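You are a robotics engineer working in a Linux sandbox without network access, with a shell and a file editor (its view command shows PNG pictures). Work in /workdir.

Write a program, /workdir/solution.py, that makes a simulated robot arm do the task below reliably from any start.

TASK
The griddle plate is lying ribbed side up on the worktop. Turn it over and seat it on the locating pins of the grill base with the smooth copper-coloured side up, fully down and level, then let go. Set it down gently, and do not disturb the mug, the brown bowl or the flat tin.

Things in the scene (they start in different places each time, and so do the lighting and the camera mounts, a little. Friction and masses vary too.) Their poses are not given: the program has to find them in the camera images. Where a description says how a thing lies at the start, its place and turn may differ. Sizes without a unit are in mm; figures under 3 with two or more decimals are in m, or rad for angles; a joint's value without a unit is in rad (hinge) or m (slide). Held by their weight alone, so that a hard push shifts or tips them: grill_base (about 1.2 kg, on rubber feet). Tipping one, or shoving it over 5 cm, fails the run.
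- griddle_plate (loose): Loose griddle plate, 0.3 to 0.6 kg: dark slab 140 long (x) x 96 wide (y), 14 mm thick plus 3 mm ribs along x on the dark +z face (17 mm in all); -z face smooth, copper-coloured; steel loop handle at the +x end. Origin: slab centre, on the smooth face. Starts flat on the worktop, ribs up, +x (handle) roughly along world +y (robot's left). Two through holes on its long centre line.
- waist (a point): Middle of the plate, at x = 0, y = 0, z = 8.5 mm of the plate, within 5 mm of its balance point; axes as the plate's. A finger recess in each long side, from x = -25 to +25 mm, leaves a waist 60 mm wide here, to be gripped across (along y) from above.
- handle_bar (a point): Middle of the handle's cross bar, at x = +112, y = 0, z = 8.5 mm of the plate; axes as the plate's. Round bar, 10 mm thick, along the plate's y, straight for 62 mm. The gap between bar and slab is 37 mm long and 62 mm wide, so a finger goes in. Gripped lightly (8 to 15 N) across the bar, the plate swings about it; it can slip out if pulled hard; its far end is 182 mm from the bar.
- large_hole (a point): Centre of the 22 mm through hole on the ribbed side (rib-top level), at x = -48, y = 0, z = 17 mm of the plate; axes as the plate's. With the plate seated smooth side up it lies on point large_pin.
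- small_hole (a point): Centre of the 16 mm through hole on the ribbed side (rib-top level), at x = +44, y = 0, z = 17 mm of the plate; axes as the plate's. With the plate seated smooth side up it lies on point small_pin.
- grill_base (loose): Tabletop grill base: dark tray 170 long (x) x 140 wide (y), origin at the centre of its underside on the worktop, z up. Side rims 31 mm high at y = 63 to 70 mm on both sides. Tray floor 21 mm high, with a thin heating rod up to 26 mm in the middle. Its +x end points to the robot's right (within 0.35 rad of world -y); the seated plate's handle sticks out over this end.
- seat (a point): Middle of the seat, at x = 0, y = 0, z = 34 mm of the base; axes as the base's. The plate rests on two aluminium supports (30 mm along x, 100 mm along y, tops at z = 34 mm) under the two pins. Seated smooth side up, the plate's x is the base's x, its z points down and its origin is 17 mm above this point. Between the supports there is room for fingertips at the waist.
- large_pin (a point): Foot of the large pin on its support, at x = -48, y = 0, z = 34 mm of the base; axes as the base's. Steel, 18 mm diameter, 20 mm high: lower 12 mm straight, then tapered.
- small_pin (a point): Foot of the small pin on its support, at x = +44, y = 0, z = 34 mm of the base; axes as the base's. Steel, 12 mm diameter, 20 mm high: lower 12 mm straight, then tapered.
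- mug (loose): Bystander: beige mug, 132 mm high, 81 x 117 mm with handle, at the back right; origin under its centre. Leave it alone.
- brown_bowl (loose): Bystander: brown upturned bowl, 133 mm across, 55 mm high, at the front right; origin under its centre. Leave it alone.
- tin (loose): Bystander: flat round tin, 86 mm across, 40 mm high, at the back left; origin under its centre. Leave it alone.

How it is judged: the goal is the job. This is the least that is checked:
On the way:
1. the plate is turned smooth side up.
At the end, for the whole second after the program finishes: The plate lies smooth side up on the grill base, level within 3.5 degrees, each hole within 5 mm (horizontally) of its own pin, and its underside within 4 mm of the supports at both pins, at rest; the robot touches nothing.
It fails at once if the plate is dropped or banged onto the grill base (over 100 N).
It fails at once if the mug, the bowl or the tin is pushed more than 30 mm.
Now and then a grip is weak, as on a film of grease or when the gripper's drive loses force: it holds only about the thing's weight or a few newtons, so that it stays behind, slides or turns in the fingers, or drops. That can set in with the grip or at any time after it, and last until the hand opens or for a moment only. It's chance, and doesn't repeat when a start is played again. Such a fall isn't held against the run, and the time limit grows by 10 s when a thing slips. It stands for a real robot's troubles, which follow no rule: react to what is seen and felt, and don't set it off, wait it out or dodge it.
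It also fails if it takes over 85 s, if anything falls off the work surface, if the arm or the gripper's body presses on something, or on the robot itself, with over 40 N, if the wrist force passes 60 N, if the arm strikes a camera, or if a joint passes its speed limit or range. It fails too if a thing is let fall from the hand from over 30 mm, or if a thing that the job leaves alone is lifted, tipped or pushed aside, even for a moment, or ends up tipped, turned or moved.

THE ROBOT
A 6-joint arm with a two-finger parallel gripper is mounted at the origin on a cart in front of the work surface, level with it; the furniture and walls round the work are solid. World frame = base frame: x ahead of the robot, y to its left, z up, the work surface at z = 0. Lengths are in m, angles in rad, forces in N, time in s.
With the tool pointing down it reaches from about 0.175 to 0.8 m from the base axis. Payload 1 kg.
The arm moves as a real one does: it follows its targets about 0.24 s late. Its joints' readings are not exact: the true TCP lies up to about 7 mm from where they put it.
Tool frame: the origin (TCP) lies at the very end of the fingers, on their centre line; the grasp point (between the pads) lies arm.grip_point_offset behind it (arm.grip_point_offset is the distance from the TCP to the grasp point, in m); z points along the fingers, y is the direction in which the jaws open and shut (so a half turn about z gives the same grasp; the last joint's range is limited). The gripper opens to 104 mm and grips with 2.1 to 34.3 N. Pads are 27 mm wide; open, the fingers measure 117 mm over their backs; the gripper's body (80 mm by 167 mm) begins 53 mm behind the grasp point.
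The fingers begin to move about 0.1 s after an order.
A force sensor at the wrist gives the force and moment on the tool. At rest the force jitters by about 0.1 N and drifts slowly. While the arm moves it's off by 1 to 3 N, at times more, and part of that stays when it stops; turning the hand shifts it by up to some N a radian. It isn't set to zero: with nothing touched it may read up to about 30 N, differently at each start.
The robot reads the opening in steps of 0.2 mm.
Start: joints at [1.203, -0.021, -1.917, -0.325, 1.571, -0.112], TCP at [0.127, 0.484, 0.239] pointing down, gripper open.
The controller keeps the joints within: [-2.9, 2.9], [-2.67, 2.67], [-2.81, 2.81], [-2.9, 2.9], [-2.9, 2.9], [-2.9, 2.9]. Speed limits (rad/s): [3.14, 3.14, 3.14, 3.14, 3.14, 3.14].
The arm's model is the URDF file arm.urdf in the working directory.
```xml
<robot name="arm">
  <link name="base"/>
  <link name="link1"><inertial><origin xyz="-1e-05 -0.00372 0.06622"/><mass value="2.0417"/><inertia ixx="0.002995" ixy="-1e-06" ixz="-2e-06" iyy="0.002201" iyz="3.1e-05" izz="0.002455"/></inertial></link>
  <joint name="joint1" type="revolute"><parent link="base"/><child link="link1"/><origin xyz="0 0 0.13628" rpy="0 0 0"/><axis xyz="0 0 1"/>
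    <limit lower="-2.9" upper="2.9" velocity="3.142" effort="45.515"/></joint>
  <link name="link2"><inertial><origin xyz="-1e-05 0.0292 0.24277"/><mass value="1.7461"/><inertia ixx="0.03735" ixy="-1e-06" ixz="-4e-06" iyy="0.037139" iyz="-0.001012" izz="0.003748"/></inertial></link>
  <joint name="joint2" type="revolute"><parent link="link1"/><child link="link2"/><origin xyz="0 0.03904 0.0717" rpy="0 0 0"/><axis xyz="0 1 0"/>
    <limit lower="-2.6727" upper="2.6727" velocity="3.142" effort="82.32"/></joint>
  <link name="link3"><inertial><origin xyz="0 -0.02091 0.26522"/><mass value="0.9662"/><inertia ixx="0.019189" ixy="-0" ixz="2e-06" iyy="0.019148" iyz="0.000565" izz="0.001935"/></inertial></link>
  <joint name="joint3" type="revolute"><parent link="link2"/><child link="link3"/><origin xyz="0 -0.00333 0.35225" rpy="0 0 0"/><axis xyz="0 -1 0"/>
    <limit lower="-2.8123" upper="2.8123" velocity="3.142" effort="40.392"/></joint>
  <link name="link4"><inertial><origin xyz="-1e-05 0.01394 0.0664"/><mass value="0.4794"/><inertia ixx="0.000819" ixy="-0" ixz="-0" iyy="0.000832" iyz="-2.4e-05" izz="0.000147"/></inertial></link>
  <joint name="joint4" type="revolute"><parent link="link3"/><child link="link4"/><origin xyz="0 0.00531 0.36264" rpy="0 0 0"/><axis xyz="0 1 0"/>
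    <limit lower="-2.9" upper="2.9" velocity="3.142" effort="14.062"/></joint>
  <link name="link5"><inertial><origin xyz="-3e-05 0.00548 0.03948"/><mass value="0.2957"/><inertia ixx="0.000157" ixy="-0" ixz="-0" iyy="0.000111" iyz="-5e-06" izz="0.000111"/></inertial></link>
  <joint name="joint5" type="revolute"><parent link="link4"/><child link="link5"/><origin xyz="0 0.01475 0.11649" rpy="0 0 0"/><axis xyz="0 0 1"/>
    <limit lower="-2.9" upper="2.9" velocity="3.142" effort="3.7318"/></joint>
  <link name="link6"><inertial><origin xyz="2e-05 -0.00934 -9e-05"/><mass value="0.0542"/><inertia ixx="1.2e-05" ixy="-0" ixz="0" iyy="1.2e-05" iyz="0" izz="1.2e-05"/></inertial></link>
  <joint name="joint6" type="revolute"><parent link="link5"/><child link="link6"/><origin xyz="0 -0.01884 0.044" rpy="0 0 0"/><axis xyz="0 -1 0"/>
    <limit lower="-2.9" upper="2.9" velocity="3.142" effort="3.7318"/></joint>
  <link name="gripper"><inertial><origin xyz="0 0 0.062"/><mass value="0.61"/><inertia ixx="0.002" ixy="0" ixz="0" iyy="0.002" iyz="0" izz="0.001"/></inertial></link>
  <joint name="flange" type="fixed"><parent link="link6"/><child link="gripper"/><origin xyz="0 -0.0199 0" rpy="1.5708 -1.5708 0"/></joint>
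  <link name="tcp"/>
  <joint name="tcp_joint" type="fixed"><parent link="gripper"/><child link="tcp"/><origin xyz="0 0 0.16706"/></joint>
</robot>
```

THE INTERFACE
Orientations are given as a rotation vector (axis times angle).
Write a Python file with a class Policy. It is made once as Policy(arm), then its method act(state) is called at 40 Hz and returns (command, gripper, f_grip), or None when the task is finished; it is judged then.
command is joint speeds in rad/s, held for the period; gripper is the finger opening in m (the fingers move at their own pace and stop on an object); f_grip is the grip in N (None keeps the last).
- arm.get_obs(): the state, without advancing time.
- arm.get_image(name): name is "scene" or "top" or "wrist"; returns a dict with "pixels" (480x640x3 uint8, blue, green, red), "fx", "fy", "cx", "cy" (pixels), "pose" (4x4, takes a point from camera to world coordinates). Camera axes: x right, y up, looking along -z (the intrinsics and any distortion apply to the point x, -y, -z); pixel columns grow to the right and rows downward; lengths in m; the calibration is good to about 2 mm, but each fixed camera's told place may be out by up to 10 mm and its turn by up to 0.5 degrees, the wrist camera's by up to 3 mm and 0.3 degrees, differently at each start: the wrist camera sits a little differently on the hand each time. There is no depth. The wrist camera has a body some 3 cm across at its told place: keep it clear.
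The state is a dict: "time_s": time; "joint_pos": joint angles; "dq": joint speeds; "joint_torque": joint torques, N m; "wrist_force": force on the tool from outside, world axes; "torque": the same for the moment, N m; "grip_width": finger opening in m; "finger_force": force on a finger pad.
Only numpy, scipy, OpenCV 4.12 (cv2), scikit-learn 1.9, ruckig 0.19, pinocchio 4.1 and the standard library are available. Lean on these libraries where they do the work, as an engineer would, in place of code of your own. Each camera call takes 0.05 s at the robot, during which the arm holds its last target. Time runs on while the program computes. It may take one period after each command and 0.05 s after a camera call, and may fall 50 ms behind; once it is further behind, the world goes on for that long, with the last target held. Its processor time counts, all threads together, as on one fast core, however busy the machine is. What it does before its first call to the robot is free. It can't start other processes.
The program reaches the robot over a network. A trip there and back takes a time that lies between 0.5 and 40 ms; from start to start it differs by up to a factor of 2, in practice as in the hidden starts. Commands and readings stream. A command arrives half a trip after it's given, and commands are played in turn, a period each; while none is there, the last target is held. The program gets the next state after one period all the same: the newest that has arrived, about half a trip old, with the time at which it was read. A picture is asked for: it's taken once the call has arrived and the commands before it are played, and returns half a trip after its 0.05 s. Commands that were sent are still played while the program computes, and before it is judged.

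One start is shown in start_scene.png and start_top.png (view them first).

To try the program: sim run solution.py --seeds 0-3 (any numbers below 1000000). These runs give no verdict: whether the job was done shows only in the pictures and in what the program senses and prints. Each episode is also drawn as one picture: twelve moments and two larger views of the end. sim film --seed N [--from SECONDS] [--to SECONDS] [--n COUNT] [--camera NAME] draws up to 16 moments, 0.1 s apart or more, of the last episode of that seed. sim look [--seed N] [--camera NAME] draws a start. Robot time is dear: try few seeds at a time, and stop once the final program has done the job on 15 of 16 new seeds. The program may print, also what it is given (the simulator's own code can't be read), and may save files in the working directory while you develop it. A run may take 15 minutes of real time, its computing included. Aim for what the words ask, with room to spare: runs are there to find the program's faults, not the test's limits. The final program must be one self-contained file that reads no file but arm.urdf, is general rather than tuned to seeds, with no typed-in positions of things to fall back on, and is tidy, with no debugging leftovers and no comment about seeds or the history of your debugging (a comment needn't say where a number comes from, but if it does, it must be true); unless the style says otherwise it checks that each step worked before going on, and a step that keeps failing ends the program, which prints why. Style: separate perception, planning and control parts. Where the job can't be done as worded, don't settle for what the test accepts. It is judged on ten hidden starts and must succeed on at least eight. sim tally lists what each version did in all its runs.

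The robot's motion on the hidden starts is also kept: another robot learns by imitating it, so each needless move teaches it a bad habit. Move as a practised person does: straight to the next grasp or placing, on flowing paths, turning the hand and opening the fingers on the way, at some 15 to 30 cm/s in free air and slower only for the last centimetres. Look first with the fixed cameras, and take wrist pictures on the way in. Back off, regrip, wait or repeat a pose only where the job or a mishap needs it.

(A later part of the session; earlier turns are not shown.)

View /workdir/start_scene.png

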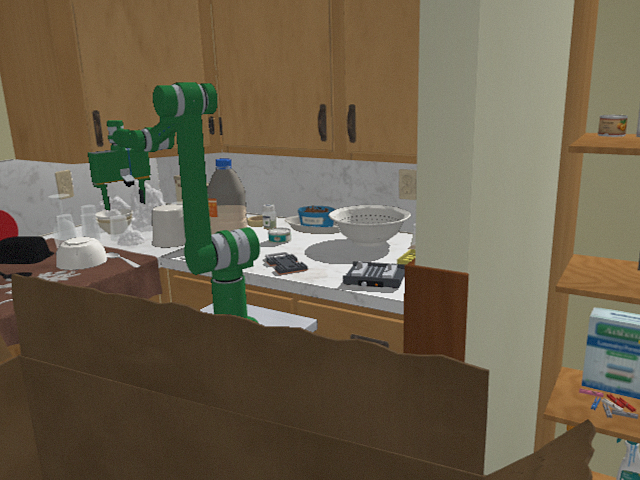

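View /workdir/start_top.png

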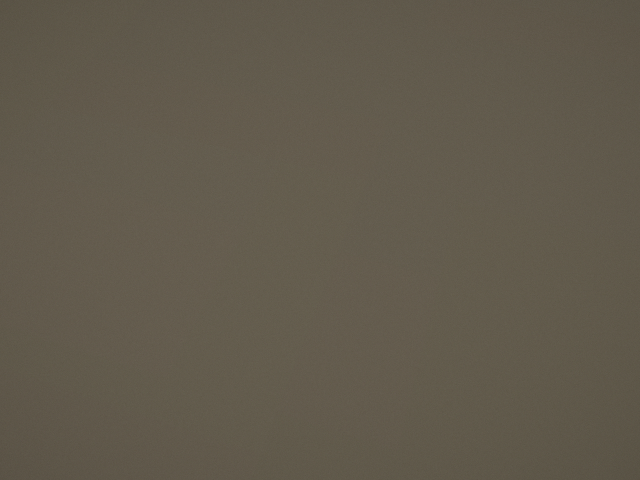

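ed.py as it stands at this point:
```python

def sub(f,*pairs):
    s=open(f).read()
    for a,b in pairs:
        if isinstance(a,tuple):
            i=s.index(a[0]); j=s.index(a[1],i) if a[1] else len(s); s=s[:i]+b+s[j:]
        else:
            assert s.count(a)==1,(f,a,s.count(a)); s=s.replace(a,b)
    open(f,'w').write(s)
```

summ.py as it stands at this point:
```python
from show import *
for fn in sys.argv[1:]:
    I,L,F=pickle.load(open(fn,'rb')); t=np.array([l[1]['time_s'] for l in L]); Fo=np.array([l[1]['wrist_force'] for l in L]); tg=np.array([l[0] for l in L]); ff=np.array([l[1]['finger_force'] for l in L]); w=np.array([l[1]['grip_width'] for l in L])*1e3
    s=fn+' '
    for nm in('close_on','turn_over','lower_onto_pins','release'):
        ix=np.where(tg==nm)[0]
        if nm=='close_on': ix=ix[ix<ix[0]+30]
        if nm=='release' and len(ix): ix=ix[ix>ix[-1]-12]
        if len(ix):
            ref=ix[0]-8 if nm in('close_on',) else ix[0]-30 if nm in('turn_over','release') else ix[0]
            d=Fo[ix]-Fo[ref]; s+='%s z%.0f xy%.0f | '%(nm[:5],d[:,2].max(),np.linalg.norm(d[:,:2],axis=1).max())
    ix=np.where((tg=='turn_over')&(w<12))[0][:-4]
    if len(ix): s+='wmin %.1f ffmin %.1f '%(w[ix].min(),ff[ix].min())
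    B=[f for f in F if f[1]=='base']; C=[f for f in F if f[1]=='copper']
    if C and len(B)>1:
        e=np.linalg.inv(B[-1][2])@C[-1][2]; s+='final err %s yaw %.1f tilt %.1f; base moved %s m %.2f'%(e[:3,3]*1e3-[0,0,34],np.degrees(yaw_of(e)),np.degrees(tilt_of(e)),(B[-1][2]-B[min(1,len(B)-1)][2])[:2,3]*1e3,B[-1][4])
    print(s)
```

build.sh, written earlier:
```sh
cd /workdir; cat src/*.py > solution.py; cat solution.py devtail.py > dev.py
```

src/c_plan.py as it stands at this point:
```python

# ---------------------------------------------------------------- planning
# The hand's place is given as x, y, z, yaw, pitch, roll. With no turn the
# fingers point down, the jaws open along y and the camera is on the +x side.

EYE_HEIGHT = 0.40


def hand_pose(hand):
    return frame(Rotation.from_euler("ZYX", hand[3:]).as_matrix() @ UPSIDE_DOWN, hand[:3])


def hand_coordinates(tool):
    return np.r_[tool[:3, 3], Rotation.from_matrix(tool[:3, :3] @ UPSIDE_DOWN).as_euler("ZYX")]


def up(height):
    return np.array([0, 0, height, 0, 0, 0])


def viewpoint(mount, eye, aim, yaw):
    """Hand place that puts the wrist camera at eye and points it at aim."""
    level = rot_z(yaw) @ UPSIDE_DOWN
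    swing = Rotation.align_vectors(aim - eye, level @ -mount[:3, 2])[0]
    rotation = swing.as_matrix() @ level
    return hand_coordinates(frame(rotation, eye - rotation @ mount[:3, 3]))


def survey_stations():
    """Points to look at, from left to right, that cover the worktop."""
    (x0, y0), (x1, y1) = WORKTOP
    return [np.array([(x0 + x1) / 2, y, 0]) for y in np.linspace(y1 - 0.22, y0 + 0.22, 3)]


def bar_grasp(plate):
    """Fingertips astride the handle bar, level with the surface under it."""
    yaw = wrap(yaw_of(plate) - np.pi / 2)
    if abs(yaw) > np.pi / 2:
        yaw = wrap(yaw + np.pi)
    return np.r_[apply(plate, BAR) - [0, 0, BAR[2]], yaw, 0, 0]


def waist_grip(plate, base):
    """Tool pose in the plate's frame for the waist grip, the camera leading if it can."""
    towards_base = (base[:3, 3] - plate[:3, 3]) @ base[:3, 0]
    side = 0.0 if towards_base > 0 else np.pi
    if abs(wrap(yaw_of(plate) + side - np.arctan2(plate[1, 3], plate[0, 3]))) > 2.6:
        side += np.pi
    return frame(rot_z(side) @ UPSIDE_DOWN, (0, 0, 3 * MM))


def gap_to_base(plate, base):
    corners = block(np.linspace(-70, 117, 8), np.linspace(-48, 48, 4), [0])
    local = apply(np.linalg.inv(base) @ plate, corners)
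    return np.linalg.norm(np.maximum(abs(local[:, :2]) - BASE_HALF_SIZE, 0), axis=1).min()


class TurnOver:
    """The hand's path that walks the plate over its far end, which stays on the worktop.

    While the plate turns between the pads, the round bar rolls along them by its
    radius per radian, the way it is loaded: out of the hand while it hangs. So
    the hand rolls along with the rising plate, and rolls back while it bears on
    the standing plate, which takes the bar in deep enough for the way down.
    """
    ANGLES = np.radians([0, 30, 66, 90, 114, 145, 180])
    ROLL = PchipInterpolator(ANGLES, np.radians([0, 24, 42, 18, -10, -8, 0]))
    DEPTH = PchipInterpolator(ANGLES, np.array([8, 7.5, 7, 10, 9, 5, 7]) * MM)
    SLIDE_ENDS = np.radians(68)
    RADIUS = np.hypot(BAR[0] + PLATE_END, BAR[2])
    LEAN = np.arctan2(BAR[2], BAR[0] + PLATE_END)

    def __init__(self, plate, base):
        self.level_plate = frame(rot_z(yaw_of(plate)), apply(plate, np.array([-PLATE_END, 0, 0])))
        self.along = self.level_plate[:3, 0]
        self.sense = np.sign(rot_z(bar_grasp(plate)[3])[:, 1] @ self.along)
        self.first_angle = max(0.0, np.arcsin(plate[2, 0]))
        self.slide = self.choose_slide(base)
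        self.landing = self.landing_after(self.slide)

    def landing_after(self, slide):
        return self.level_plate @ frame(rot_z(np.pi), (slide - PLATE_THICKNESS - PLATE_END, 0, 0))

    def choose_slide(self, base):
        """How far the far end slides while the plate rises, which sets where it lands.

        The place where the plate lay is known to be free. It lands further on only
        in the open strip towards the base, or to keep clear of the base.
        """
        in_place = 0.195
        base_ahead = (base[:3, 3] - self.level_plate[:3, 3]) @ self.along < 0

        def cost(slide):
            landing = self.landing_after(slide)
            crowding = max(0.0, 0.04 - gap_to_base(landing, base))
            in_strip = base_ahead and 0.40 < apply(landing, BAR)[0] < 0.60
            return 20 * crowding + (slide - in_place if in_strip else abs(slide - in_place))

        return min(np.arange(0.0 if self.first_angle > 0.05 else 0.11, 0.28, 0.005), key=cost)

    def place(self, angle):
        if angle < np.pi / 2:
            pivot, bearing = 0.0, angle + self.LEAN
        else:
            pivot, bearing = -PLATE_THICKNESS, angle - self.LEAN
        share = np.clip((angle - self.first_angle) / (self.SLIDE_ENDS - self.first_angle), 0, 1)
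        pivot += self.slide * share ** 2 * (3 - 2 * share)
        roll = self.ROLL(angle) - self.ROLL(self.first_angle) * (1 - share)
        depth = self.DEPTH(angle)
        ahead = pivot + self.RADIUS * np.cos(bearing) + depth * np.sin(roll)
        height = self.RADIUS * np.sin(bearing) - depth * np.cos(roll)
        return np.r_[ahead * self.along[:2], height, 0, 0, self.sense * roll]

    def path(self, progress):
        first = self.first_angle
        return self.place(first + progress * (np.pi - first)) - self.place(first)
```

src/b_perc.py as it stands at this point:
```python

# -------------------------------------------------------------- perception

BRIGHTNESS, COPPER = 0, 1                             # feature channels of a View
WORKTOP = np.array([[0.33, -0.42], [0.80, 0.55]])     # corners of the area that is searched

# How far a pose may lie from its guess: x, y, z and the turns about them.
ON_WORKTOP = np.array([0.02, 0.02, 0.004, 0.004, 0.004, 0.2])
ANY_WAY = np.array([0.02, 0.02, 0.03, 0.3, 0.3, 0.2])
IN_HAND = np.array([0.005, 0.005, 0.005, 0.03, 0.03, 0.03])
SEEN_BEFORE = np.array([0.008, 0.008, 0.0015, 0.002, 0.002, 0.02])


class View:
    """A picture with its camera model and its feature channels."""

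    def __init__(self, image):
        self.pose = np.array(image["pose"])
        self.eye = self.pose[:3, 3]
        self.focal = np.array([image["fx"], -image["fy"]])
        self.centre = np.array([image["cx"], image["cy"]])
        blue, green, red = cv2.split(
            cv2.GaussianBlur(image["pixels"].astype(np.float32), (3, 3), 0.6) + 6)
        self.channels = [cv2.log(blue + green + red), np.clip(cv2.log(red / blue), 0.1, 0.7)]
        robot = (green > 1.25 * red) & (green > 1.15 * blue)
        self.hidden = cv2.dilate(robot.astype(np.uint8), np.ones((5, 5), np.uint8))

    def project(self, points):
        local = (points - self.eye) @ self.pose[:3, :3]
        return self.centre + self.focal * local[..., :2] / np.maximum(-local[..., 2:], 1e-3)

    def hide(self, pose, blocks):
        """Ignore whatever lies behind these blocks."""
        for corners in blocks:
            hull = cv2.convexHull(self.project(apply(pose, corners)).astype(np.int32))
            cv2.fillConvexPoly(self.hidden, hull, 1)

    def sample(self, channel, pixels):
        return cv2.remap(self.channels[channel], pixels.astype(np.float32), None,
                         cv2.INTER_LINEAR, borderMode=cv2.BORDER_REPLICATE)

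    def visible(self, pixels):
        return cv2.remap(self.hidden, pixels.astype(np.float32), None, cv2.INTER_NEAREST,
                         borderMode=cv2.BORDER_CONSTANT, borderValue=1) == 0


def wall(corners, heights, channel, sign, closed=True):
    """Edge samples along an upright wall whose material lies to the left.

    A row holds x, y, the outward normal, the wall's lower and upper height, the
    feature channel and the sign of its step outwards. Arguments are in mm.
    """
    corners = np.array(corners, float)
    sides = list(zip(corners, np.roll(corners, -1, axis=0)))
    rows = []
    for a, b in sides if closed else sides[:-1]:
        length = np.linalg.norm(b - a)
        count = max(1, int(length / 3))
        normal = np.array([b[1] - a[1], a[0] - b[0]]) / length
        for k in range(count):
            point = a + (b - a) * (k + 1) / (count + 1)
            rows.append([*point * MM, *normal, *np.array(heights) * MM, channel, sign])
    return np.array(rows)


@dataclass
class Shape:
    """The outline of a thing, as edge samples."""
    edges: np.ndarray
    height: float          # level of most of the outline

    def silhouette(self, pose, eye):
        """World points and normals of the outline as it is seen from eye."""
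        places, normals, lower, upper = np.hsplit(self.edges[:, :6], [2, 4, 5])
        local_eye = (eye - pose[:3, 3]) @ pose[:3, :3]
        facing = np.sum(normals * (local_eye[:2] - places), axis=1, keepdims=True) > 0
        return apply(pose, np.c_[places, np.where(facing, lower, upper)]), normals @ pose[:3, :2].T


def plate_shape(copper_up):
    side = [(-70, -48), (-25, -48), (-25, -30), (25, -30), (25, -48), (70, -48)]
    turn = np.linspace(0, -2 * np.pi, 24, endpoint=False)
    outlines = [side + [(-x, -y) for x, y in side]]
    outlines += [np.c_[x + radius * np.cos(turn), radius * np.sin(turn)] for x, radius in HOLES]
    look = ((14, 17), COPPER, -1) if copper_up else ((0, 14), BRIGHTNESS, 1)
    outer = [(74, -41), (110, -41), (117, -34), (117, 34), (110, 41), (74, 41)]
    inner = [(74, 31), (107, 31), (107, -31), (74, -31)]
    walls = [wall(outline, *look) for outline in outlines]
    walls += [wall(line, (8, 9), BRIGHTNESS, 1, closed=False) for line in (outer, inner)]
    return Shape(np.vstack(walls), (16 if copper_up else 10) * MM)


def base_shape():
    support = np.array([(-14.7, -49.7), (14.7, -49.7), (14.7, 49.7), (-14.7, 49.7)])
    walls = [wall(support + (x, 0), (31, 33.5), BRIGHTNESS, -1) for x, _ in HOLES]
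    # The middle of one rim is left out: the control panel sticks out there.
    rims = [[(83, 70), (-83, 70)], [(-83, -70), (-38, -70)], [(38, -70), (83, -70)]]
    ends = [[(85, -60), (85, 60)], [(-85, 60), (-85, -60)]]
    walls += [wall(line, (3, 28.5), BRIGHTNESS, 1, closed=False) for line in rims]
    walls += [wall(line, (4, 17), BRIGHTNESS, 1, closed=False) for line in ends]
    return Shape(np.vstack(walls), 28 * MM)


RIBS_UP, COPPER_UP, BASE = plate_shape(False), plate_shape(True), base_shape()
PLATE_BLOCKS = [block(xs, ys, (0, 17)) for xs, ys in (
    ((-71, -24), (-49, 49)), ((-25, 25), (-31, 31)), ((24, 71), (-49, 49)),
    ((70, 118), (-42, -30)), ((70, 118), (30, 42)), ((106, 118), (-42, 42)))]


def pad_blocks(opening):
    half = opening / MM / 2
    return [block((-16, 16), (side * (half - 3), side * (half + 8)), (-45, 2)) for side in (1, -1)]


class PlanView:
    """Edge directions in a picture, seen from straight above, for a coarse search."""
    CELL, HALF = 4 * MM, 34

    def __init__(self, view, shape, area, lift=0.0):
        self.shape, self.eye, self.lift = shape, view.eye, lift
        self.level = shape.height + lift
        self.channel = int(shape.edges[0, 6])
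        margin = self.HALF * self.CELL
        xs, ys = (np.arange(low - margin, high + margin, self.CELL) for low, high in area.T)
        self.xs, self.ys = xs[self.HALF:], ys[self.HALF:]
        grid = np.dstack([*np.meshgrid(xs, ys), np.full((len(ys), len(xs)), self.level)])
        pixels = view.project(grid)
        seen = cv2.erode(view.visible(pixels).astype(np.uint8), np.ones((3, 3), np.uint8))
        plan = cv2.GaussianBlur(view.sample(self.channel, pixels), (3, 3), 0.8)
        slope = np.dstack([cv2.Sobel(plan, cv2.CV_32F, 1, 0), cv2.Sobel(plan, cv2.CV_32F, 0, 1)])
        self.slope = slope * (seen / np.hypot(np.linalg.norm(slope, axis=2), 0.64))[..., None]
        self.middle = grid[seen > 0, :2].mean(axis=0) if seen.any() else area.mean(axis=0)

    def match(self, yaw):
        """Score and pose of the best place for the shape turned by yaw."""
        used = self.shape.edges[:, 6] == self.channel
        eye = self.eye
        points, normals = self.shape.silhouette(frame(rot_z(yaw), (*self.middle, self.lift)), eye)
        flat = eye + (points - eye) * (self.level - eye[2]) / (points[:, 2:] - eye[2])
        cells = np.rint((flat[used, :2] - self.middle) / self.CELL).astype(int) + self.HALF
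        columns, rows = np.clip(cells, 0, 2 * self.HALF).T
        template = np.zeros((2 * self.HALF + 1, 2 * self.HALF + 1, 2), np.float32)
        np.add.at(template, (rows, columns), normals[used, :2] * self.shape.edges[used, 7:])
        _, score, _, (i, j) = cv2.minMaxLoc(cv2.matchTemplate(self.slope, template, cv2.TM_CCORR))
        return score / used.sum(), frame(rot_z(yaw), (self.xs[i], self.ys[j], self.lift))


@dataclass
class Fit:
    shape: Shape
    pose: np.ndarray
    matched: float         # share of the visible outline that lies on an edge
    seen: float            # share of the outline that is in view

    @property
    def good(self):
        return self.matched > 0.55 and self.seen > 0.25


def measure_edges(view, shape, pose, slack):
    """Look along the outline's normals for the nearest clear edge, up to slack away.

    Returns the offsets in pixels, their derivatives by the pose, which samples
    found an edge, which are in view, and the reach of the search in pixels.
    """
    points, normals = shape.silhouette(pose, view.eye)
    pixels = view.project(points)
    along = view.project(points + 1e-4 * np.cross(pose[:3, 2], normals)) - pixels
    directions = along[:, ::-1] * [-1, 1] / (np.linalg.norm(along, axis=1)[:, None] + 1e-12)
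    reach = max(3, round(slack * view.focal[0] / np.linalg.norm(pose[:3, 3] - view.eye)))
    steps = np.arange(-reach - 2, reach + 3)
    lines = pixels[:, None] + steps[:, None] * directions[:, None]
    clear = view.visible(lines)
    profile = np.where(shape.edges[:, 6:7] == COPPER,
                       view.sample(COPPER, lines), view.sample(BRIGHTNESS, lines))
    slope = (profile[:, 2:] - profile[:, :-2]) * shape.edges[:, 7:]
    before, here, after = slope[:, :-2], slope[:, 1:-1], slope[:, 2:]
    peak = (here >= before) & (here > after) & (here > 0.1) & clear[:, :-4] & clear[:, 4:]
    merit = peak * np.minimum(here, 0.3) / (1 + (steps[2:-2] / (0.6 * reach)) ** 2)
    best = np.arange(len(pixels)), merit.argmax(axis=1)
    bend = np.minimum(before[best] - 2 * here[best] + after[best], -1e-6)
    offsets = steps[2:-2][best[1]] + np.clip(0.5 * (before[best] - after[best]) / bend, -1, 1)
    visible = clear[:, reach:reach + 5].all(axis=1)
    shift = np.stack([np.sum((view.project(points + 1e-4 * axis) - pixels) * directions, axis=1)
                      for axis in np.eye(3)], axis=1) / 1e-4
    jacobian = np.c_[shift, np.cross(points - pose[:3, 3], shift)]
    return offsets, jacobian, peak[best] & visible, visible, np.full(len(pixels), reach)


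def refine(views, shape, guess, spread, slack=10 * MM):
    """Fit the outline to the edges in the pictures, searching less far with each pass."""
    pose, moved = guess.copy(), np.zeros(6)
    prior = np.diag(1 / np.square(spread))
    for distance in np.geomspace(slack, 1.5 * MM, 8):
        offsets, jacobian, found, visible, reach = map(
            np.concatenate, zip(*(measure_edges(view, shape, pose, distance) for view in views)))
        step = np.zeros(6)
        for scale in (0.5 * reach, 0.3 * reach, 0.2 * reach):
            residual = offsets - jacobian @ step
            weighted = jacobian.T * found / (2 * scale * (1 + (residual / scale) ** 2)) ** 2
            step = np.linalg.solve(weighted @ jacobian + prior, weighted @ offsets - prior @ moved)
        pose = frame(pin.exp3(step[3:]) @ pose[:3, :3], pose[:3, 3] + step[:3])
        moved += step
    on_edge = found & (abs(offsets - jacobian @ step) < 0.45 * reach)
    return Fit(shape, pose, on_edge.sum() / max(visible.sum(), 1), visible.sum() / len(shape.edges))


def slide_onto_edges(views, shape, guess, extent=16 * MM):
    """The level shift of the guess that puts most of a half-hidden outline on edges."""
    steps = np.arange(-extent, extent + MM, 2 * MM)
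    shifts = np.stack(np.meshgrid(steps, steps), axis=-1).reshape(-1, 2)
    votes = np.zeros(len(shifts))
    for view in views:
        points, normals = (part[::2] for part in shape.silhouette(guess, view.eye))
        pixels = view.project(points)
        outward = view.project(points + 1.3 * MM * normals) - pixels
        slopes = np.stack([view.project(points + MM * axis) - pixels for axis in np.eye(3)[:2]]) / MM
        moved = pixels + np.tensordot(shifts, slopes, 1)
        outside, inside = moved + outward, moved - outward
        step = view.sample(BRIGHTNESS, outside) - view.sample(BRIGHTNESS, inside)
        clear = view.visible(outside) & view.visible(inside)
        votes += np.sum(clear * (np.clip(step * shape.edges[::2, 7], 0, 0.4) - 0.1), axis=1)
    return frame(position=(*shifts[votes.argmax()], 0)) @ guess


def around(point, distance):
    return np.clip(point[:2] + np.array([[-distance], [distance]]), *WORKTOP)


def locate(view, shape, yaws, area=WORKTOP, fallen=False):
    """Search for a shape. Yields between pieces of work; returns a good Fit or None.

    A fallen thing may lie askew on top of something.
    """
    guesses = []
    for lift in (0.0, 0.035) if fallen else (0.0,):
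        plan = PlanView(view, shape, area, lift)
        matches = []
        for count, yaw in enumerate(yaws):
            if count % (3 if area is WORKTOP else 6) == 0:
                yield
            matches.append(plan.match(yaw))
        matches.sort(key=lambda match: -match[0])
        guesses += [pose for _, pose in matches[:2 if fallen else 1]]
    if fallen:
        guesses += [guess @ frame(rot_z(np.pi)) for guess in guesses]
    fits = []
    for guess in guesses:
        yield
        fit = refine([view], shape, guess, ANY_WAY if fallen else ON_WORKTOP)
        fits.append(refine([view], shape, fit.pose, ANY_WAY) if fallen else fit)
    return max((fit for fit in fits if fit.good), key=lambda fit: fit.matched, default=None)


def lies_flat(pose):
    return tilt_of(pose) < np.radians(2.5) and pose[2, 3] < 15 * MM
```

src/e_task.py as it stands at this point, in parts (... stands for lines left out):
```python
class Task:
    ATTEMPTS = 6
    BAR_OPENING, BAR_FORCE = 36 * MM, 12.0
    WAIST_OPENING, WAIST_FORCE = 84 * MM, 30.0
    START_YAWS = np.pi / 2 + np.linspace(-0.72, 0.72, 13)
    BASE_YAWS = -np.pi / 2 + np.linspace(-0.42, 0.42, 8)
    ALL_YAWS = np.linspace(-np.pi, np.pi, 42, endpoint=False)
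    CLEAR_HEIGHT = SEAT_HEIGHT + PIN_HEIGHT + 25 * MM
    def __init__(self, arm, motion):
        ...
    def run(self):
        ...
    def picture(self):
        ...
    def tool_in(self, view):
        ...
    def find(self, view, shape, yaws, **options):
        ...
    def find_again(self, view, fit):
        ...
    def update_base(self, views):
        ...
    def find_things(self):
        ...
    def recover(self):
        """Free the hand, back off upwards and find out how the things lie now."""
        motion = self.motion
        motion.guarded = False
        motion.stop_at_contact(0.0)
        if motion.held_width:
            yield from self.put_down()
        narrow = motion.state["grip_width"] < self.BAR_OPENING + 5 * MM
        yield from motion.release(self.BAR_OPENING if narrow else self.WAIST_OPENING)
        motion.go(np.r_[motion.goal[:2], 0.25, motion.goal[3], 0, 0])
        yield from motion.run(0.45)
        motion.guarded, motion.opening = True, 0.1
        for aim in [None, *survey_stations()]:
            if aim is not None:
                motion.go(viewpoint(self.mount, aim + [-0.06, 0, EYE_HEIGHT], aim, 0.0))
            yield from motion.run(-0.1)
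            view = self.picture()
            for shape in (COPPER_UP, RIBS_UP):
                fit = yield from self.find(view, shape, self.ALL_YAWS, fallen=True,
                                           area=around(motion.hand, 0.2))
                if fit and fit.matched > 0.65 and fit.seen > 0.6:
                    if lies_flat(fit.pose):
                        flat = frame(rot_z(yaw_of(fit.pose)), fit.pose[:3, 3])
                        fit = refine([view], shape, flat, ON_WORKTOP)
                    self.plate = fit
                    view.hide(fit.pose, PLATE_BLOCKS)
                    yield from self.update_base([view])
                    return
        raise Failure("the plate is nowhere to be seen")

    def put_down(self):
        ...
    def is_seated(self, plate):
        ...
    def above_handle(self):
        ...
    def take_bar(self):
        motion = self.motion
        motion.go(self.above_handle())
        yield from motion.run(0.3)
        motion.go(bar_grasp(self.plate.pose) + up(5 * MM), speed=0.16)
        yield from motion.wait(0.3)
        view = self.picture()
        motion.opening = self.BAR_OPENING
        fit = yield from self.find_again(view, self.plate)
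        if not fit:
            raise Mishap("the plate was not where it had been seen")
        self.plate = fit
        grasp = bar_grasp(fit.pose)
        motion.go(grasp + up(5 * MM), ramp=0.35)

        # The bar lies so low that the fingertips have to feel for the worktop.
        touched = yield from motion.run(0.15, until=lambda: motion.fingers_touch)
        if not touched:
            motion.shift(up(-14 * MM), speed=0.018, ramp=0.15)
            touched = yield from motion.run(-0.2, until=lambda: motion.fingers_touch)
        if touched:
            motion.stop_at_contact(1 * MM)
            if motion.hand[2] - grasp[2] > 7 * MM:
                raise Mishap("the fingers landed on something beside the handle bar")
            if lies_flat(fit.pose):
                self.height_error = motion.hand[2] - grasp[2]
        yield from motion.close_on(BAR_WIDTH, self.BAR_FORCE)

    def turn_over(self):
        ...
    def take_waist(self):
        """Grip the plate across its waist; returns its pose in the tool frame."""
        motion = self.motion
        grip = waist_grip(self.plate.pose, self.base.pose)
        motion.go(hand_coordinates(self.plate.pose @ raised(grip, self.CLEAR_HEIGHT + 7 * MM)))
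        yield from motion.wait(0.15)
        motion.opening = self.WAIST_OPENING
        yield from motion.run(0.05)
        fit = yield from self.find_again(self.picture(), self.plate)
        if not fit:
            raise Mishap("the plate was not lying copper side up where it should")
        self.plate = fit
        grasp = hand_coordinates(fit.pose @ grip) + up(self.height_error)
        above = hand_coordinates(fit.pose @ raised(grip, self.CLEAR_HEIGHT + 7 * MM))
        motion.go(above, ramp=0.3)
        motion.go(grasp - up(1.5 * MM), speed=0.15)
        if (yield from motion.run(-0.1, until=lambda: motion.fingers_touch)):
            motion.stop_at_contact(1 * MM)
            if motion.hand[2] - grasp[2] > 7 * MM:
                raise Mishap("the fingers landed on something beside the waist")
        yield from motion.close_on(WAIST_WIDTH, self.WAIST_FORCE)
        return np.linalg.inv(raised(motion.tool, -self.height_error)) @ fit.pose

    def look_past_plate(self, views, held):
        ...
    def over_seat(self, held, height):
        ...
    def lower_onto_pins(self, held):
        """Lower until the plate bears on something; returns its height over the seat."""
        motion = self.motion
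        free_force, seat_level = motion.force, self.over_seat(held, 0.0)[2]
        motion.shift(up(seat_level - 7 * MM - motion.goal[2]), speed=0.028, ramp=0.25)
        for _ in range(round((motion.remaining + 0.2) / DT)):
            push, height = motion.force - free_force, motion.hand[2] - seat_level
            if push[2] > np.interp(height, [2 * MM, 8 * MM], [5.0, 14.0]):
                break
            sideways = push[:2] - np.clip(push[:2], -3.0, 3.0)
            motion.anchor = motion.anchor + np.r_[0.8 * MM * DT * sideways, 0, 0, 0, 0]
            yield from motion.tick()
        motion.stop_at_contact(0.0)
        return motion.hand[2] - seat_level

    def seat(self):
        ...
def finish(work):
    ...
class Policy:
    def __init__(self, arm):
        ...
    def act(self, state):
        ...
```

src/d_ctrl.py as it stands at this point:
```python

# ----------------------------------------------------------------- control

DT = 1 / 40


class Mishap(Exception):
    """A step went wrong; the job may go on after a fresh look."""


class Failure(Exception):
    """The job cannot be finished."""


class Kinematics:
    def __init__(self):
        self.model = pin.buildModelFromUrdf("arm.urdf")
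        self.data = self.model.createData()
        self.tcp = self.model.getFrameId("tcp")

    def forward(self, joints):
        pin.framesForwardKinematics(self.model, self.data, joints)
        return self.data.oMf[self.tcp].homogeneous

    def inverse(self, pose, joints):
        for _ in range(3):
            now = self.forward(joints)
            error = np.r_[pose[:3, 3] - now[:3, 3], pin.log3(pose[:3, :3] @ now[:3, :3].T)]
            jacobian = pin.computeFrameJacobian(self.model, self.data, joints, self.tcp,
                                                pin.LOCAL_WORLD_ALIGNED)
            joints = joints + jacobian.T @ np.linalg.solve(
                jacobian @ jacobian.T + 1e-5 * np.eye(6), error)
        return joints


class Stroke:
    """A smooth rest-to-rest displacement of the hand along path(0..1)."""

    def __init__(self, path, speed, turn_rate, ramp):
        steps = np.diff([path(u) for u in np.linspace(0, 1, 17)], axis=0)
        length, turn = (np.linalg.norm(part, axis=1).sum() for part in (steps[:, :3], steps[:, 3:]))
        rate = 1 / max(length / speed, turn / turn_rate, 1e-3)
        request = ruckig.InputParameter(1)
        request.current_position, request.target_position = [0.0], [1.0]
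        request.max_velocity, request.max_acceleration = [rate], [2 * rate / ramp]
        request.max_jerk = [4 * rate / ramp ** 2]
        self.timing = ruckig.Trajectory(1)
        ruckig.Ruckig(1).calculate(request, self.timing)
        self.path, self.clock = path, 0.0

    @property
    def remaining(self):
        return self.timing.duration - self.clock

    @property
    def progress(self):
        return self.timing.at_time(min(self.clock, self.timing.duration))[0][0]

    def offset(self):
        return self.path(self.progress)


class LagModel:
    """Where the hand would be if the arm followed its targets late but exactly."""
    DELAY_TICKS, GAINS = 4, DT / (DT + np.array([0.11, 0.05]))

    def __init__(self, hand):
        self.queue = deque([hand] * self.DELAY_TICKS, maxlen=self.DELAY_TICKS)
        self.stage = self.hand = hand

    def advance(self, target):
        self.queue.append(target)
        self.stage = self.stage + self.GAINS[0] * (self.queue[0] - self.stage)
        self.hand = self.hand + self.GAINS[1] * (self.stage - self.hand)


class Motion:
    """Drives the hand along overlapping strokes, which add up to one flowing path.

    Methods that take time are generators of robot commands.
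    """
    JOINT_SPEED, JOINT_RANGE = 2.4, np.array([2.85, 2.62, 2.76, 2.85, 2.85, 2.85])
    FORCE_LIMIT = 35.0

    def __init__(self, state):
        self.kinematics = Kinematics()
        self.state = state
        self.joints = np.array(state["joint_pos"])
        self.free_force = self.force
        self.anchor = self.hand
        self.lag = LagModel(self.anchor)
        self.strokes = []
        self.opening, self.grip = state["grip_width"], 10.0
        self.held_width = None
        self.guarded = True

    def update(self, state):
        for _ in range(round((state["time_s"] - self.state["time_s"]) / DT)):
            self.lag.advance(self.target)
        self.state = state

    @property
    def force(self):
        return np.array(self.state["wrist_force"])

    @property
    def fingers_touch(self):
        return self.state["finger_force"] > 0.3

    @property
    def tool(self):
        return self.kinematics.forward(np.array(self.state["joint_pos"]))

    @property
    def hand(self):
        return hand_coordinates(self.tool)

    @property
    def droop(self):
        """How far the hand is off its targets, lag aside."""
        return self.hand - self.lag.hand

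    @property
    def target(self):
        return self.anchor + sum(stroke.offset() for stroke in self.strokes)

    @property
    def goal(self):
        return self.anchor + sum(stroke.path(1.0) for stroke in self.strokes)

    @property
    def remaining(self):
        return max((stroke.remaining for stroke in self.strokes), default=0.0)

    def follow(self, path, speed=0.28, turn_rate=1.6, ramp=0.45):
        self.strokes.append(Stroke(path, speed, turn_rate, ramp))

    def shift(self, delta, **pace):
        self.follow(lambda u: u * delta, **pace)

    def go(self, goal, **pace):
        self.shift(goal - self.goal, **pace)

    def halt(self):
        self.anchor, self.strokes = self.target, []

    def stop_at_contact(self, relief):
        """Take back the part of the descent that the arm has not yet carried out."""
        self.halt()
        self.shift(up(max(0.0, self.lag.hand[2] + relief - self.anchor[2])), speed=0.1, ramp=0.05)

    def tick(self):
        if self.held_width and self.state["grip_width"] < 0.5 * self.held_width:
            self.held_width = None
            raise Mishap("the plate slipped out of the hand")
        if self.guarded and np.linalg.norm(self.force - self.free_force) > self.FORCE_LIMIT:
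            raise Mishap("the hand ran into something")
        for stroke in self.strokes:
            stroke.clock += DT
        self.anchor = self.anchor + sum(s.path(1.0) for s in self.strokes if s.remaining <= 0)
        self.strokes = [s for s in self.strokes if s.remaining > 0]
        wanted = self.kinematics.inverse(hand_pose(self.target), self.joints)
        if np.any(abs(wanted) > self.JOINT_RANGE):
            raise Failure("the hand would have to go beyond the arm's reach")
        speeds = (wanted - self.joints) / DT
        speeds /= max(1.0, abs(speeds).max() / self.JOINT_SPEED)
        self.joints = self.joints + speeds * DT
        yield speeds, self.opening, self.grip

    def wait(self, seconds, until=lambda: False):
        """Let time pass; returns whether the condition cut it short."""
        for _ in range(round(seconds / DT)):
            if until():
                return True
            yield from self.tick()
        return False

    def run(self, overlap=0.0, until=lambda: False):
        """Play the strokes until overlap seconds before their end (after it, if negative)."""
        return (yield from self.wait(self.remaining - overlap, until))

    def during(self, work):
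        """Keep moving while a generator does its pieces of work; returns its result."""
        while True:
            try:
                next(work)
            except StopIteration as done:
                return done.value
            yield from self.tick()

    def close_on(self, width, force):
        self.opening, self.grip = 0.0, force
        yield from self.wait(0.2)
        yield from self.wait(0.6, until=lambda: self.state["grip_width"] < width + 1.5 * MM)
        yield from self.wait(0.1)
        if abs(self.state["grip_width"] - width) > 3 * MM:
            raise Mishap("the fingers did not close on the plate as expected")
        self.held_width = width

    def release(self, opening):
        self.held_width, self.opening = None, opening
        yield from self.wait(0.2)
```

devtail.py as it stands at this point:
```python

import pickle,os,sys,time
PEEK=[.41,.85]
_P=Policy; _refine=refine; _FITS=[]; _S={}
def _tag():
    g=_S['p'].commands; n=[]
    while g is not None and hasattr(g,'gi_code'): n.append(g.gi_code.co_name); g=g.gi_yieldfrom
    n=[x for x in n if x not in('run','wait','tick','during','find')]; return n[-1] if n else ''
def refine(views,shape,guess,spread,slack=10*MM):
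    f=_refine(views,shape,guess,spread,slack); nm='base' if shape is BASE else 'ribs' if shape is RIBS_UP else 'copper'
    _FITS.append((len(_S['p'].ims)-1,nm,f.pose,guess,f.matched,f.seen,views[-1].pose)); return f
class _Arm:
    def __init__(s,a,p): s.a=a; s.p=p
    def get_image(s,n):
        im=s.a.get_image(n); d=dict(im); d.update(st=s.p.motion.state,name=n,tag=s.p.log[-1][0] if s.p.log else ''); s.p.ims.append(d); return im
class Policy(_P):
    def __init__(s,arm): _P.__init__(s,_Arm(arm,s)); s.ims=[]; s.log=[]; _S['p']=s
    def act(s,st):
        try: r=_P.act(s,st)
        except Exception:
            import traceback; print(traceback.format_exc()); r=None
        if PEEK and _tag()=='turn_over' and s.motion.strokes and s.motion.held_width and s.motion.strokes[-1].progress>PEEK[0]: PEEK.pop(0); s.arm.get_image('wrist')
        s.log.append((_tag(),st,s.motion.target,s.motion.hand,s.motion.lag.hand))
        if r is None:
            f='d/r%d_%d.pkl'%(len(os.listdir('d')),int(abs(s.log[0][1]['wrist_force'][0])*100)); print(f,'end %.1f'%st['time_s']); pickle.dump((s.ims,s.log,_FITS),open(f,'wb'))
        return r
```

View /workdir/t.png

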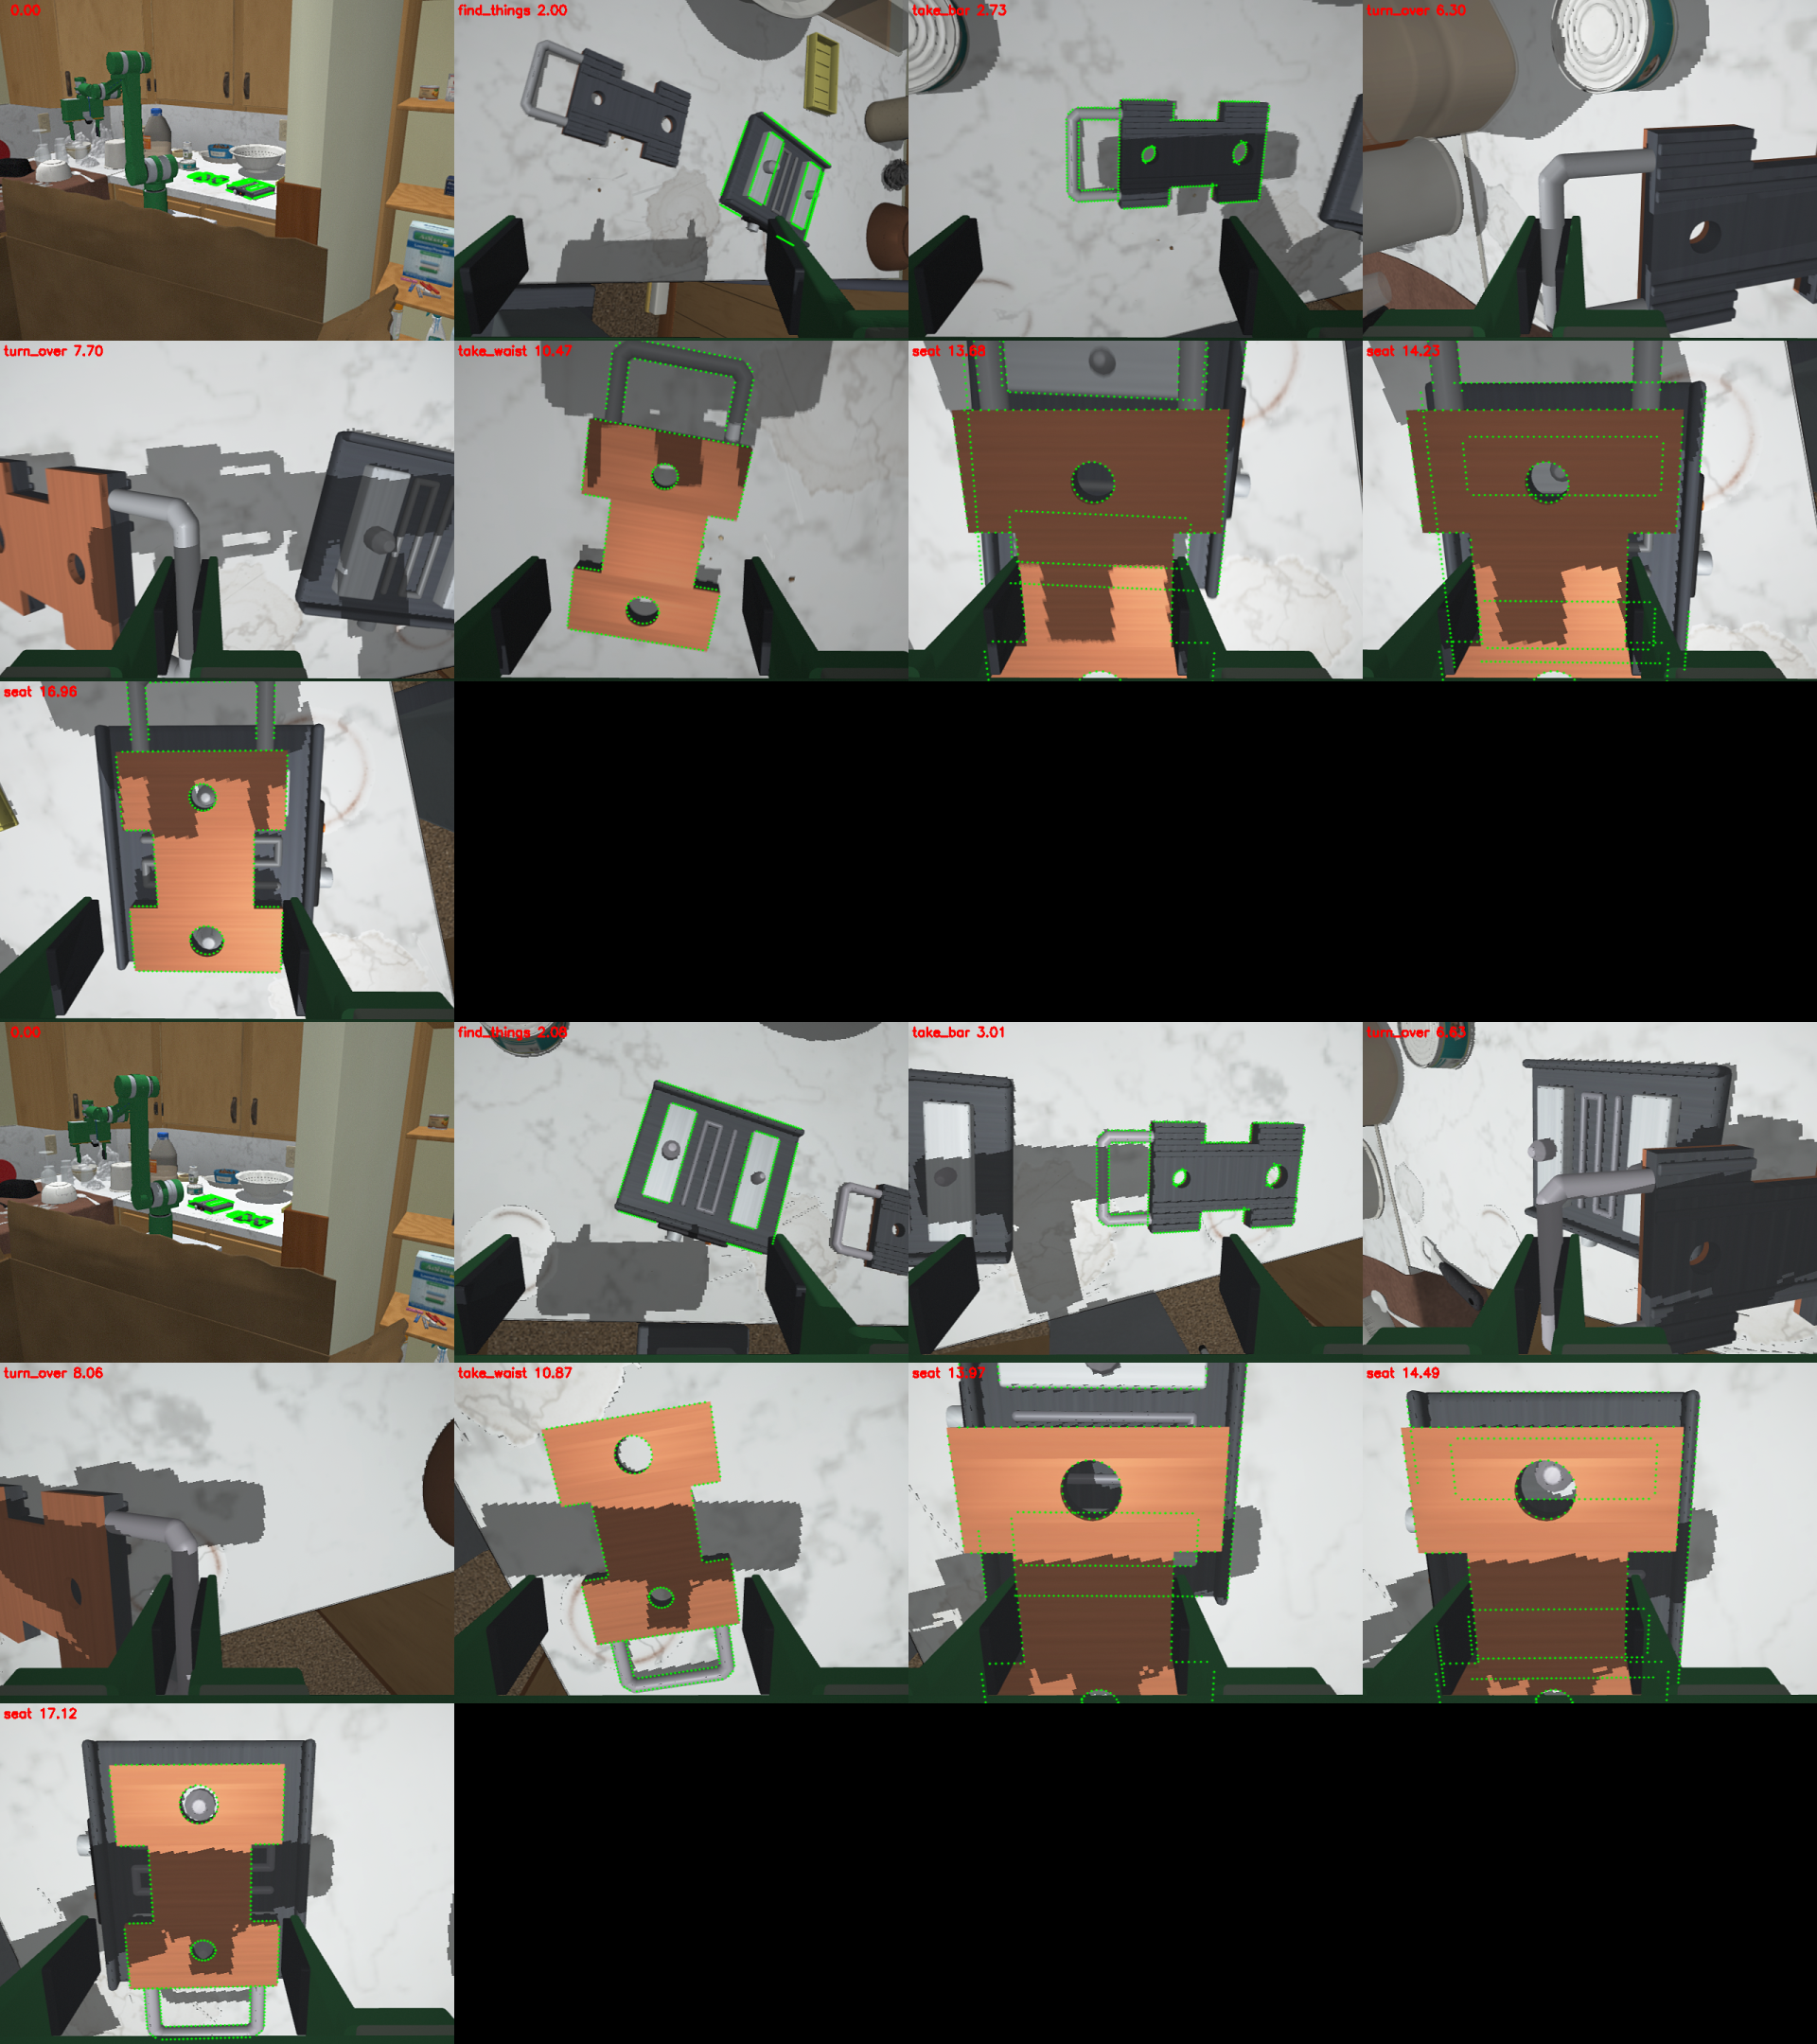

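```bash
cd /workdir; python3 - <<'E'
from ed import sub
sub('src/c_plan.py',('[8, 7.5, 7, 10, 9, 5, 7]','[8, 7.5, 7, 9.5, 8, 4, 8.5]'),
(('def waist_grip','def gap_to_base'),'''def waist_grip(plate, base, hand_yaw):
    """Tool pose in the plate's frame for the grip across the waist.

    Of the two ways round, take the one that the hand is already near, or else
    the one with the camera in front on the way to the base.
    """
    alignment = np.cos(hand_yaw - yaw_of(plate))
    towards_base = (base[:3, 3] - plate[:3, 3]) @ base[:3, 0]
    side = 0.0 if (alignment if abs(alignment) > 0.7 else towards_base) > 0 else np.pi
    if abs(wrap(yaw_of(plate) + side - np.arctan2(plate[1, 3], plate[0, 3]))) > 2.6:
        side += np.pi
    return frame(rot_z(side) @ UPSIDE_DOWN, (0, 0, 3 * MM))


'''))
sub('src/b_perc.py',('0.008, 0.008, 0.0015,','0.008, 0.008, 0.002,'))
sub('src/e_task.py',('waist_grip(self.plate.pose, self.base.pose)','waist_grip(self.plate.pose, self.base.pose, motion.goal[3])'),
('''        motion.go(grasp + up(5 * MM), ramp=0.35)''','''        motion.go(grasp + up(4 * MM), ramp=0.35)'''),
('motion.shift(up(-14 * MM), speed=0.018, ramp=0.15)','motion.shift(up(-13 * MM), speed=0.012, ramp=0.15)'),
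('''            motion.stop_at_contact(1 * MM)
            if motion.hand[2] - grasp[2] > 7 * MM:
                raise Mishap("the fingers landed on something beside the handle''','''            motion.stop_at_contact(1.2 * MM)
            if motion.hand[2] - grasp[2] > 7 * MM:
                raise Mishap("the fingers landed on something beside the handle'''),
('''        self.plate = fit
        grasp = hand_coordinates(fit.pose @ grip)''','''        self.plate = fit
        if lies_flat(fit.pose):
            self.base.pose[2, 3] = fit.pose[2, 3]
        grasp = hand_coordinates(fit.pose @ grip)'''),
(('        motion.shift(up(seat_level - 7','    def seat'),'''
        def bears():
            height = motion.hand[2] - seat_level
            return motion.force[2] - free_force[2] > np.interp(height, [2 * MM, 8 * MM], [5, 14])

        motion.yield_from = free_force
        motion.shift(up(seat_level + 3 * MM - motion.goal[2]), speed=0.032, ramp=0.25)
        if not (yield from motion.run(0.2, until=bears)):
            motion.shift(up(-10 * MM), speed=0.014, ramp=0.2)
            yield from motion.run(-0.2, until=bears)
        motion.yield_from = None
        motion.stop_at_contact(0.0)
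        return motion.hand[2] - seat_level

'''.replace('yield_from','neutral_force')),
('        motion.guarded = False\n','        motion.guarded, motion.neutral_force = False, None\n'))
sub('src/d_ctrl.py',('        self.guarded = True\n','        self.guarded = True\n        self.neutral_force = None      # if set, the hand gives way sideways to other forces\n'),
('        for stroke in self.strokes:\n            stroke.clock','''        if self.neutral_force is not None:
            push = (self.force - self.neutral_force)[:2]
            self.anchor = self.anchor + np.r_[self.GIVE * DT * (push - push.clip(-3, 3)), 0, 0, 0, 0]
        for stroke in self.strokes:
            stroke.clock'''),
('    FORCE_LIMIT = 35.0\n','    FORCE_LIMIT = 35.0\n    GIVE = 0.8 * MM                    # speed per newton of sideways push\n'))
sub('devtail.py',('PEEK=[.41,.85]','PEEK=[]'))
E
sh build.sh; cat > go.sh <<'E'
cd /workdir; sim run ${2:-dev.py} --seeds $1 | grep -v drawn | sed 's/  peaks (forces.*limit)://' | tee out.txt; python3 summ.py $(grep -o 'd/r.*pkl' out.txt)
E
sh go.sh 4-9
```

```text
seed 4: ran (17.93 s, 0.07 s of it while the program computed)
 {'wrist_N': 21.37, 'joint_speed': 0.58}
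  printed:
    The plate is seated.
    d/r12_1442.pkl end 16.6
seed 5: ran (18.32 s, 0.07 s of it while the program computed)
 {'wrist_N': 12.17, 'joint_speed': 0.46}
  printed:
    The plate is seated.
    d/r11_286.pkl end 17.0
seed 6: ran (23.29 s, 0.08 s of it while the program computed)
 {'wrist_N': 17.12, 'joint_speed': 0.57}
  printed:
    The plate is seated.
    d/r14_648.pkl end 21.9
seed 7: ran (18.33 s, 0.05 s of it while the program computed)
 {'wrist_N': 12.8, 'joint_speed': 0.45}
  printed:
    The plate is seated.
    d/r13_344.pkl end 17.0
seed 8: ran (18.44 s, 0.08 s of it while the program computed)
 {'wrist_N': 12.96, 'joint_speed': 0.58}
  printed:
    The plate is seated.
    d/r15_23.pkl end 17.1
seed 9: ran (18.77 s)
 {'wrist_N': 11.69, 'joint_speed': 0.44}
  printed:
    The plate is seated.
    d/r16_643.pkl end 17.4
6 run
d/r12_1442.pkl close z11 xy7 | turn_ z16 xy16 | lower z1 xy1 | relea z15 xy10 | wmin 9.5 ffmin 11.8 final err [-0.2 -0.0  0.3] yaw 0.1 tilt 0.4; base moved [0.8 3.7] m 0.96
d/r11_286.pkl close z10 xy8 | turn_ z13 xy6 | lower z1 xy1 | relea z11 xy5 | wmin 9.5 ffmin 12.0 final err [-0.3 -0.1  0.1] yaw 0.3 tilt 0.4; base moved [-1.5  2.7] m 0.98
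d/r14_648.pkl close z6 xy4 | turn_ z16 xy10 | lower z5 xy2 | relea z12 xy6 | wmin 9.5 ffmin 12.0 final err [0.0 0.5 0.7] yaw 0.0 tilt 0.3; base moved [ -45.8 -434.3] m 1.00
d/r13_344.pkl close z13 xy9 | turn_ z12 xy7 | lower z2 xy1 | relea z11 xy6 | wmin 9.5 ffmin 12.0 final err [-0.4  0.5  0.9] yaw 0.0 tilt 0.5; base moved [ 0.3 -0.8] m 0.83
d/r15_23.pkl close z11 xy7 | turn_ z15 xy7 | lower z5 xy2 | relea z14 xy7 | wmin 9.5 ffmin 12.0 final err [0.2 0.7 1.2] yaw 0.1 tilt 0.4; base moved [ 3.0 10.1] m 0.93
d/r16_643.pkl close z12 xy8 | turn_ z10 xy6 | lower z4 xy2 | relea z13 xy9 | wmin 9.5 ffmin 12.0 final err [-0.9  1.0  0.9] yaw 0.1 tilt 0.7; base moved [-0.1  4.0] m 0.77
```

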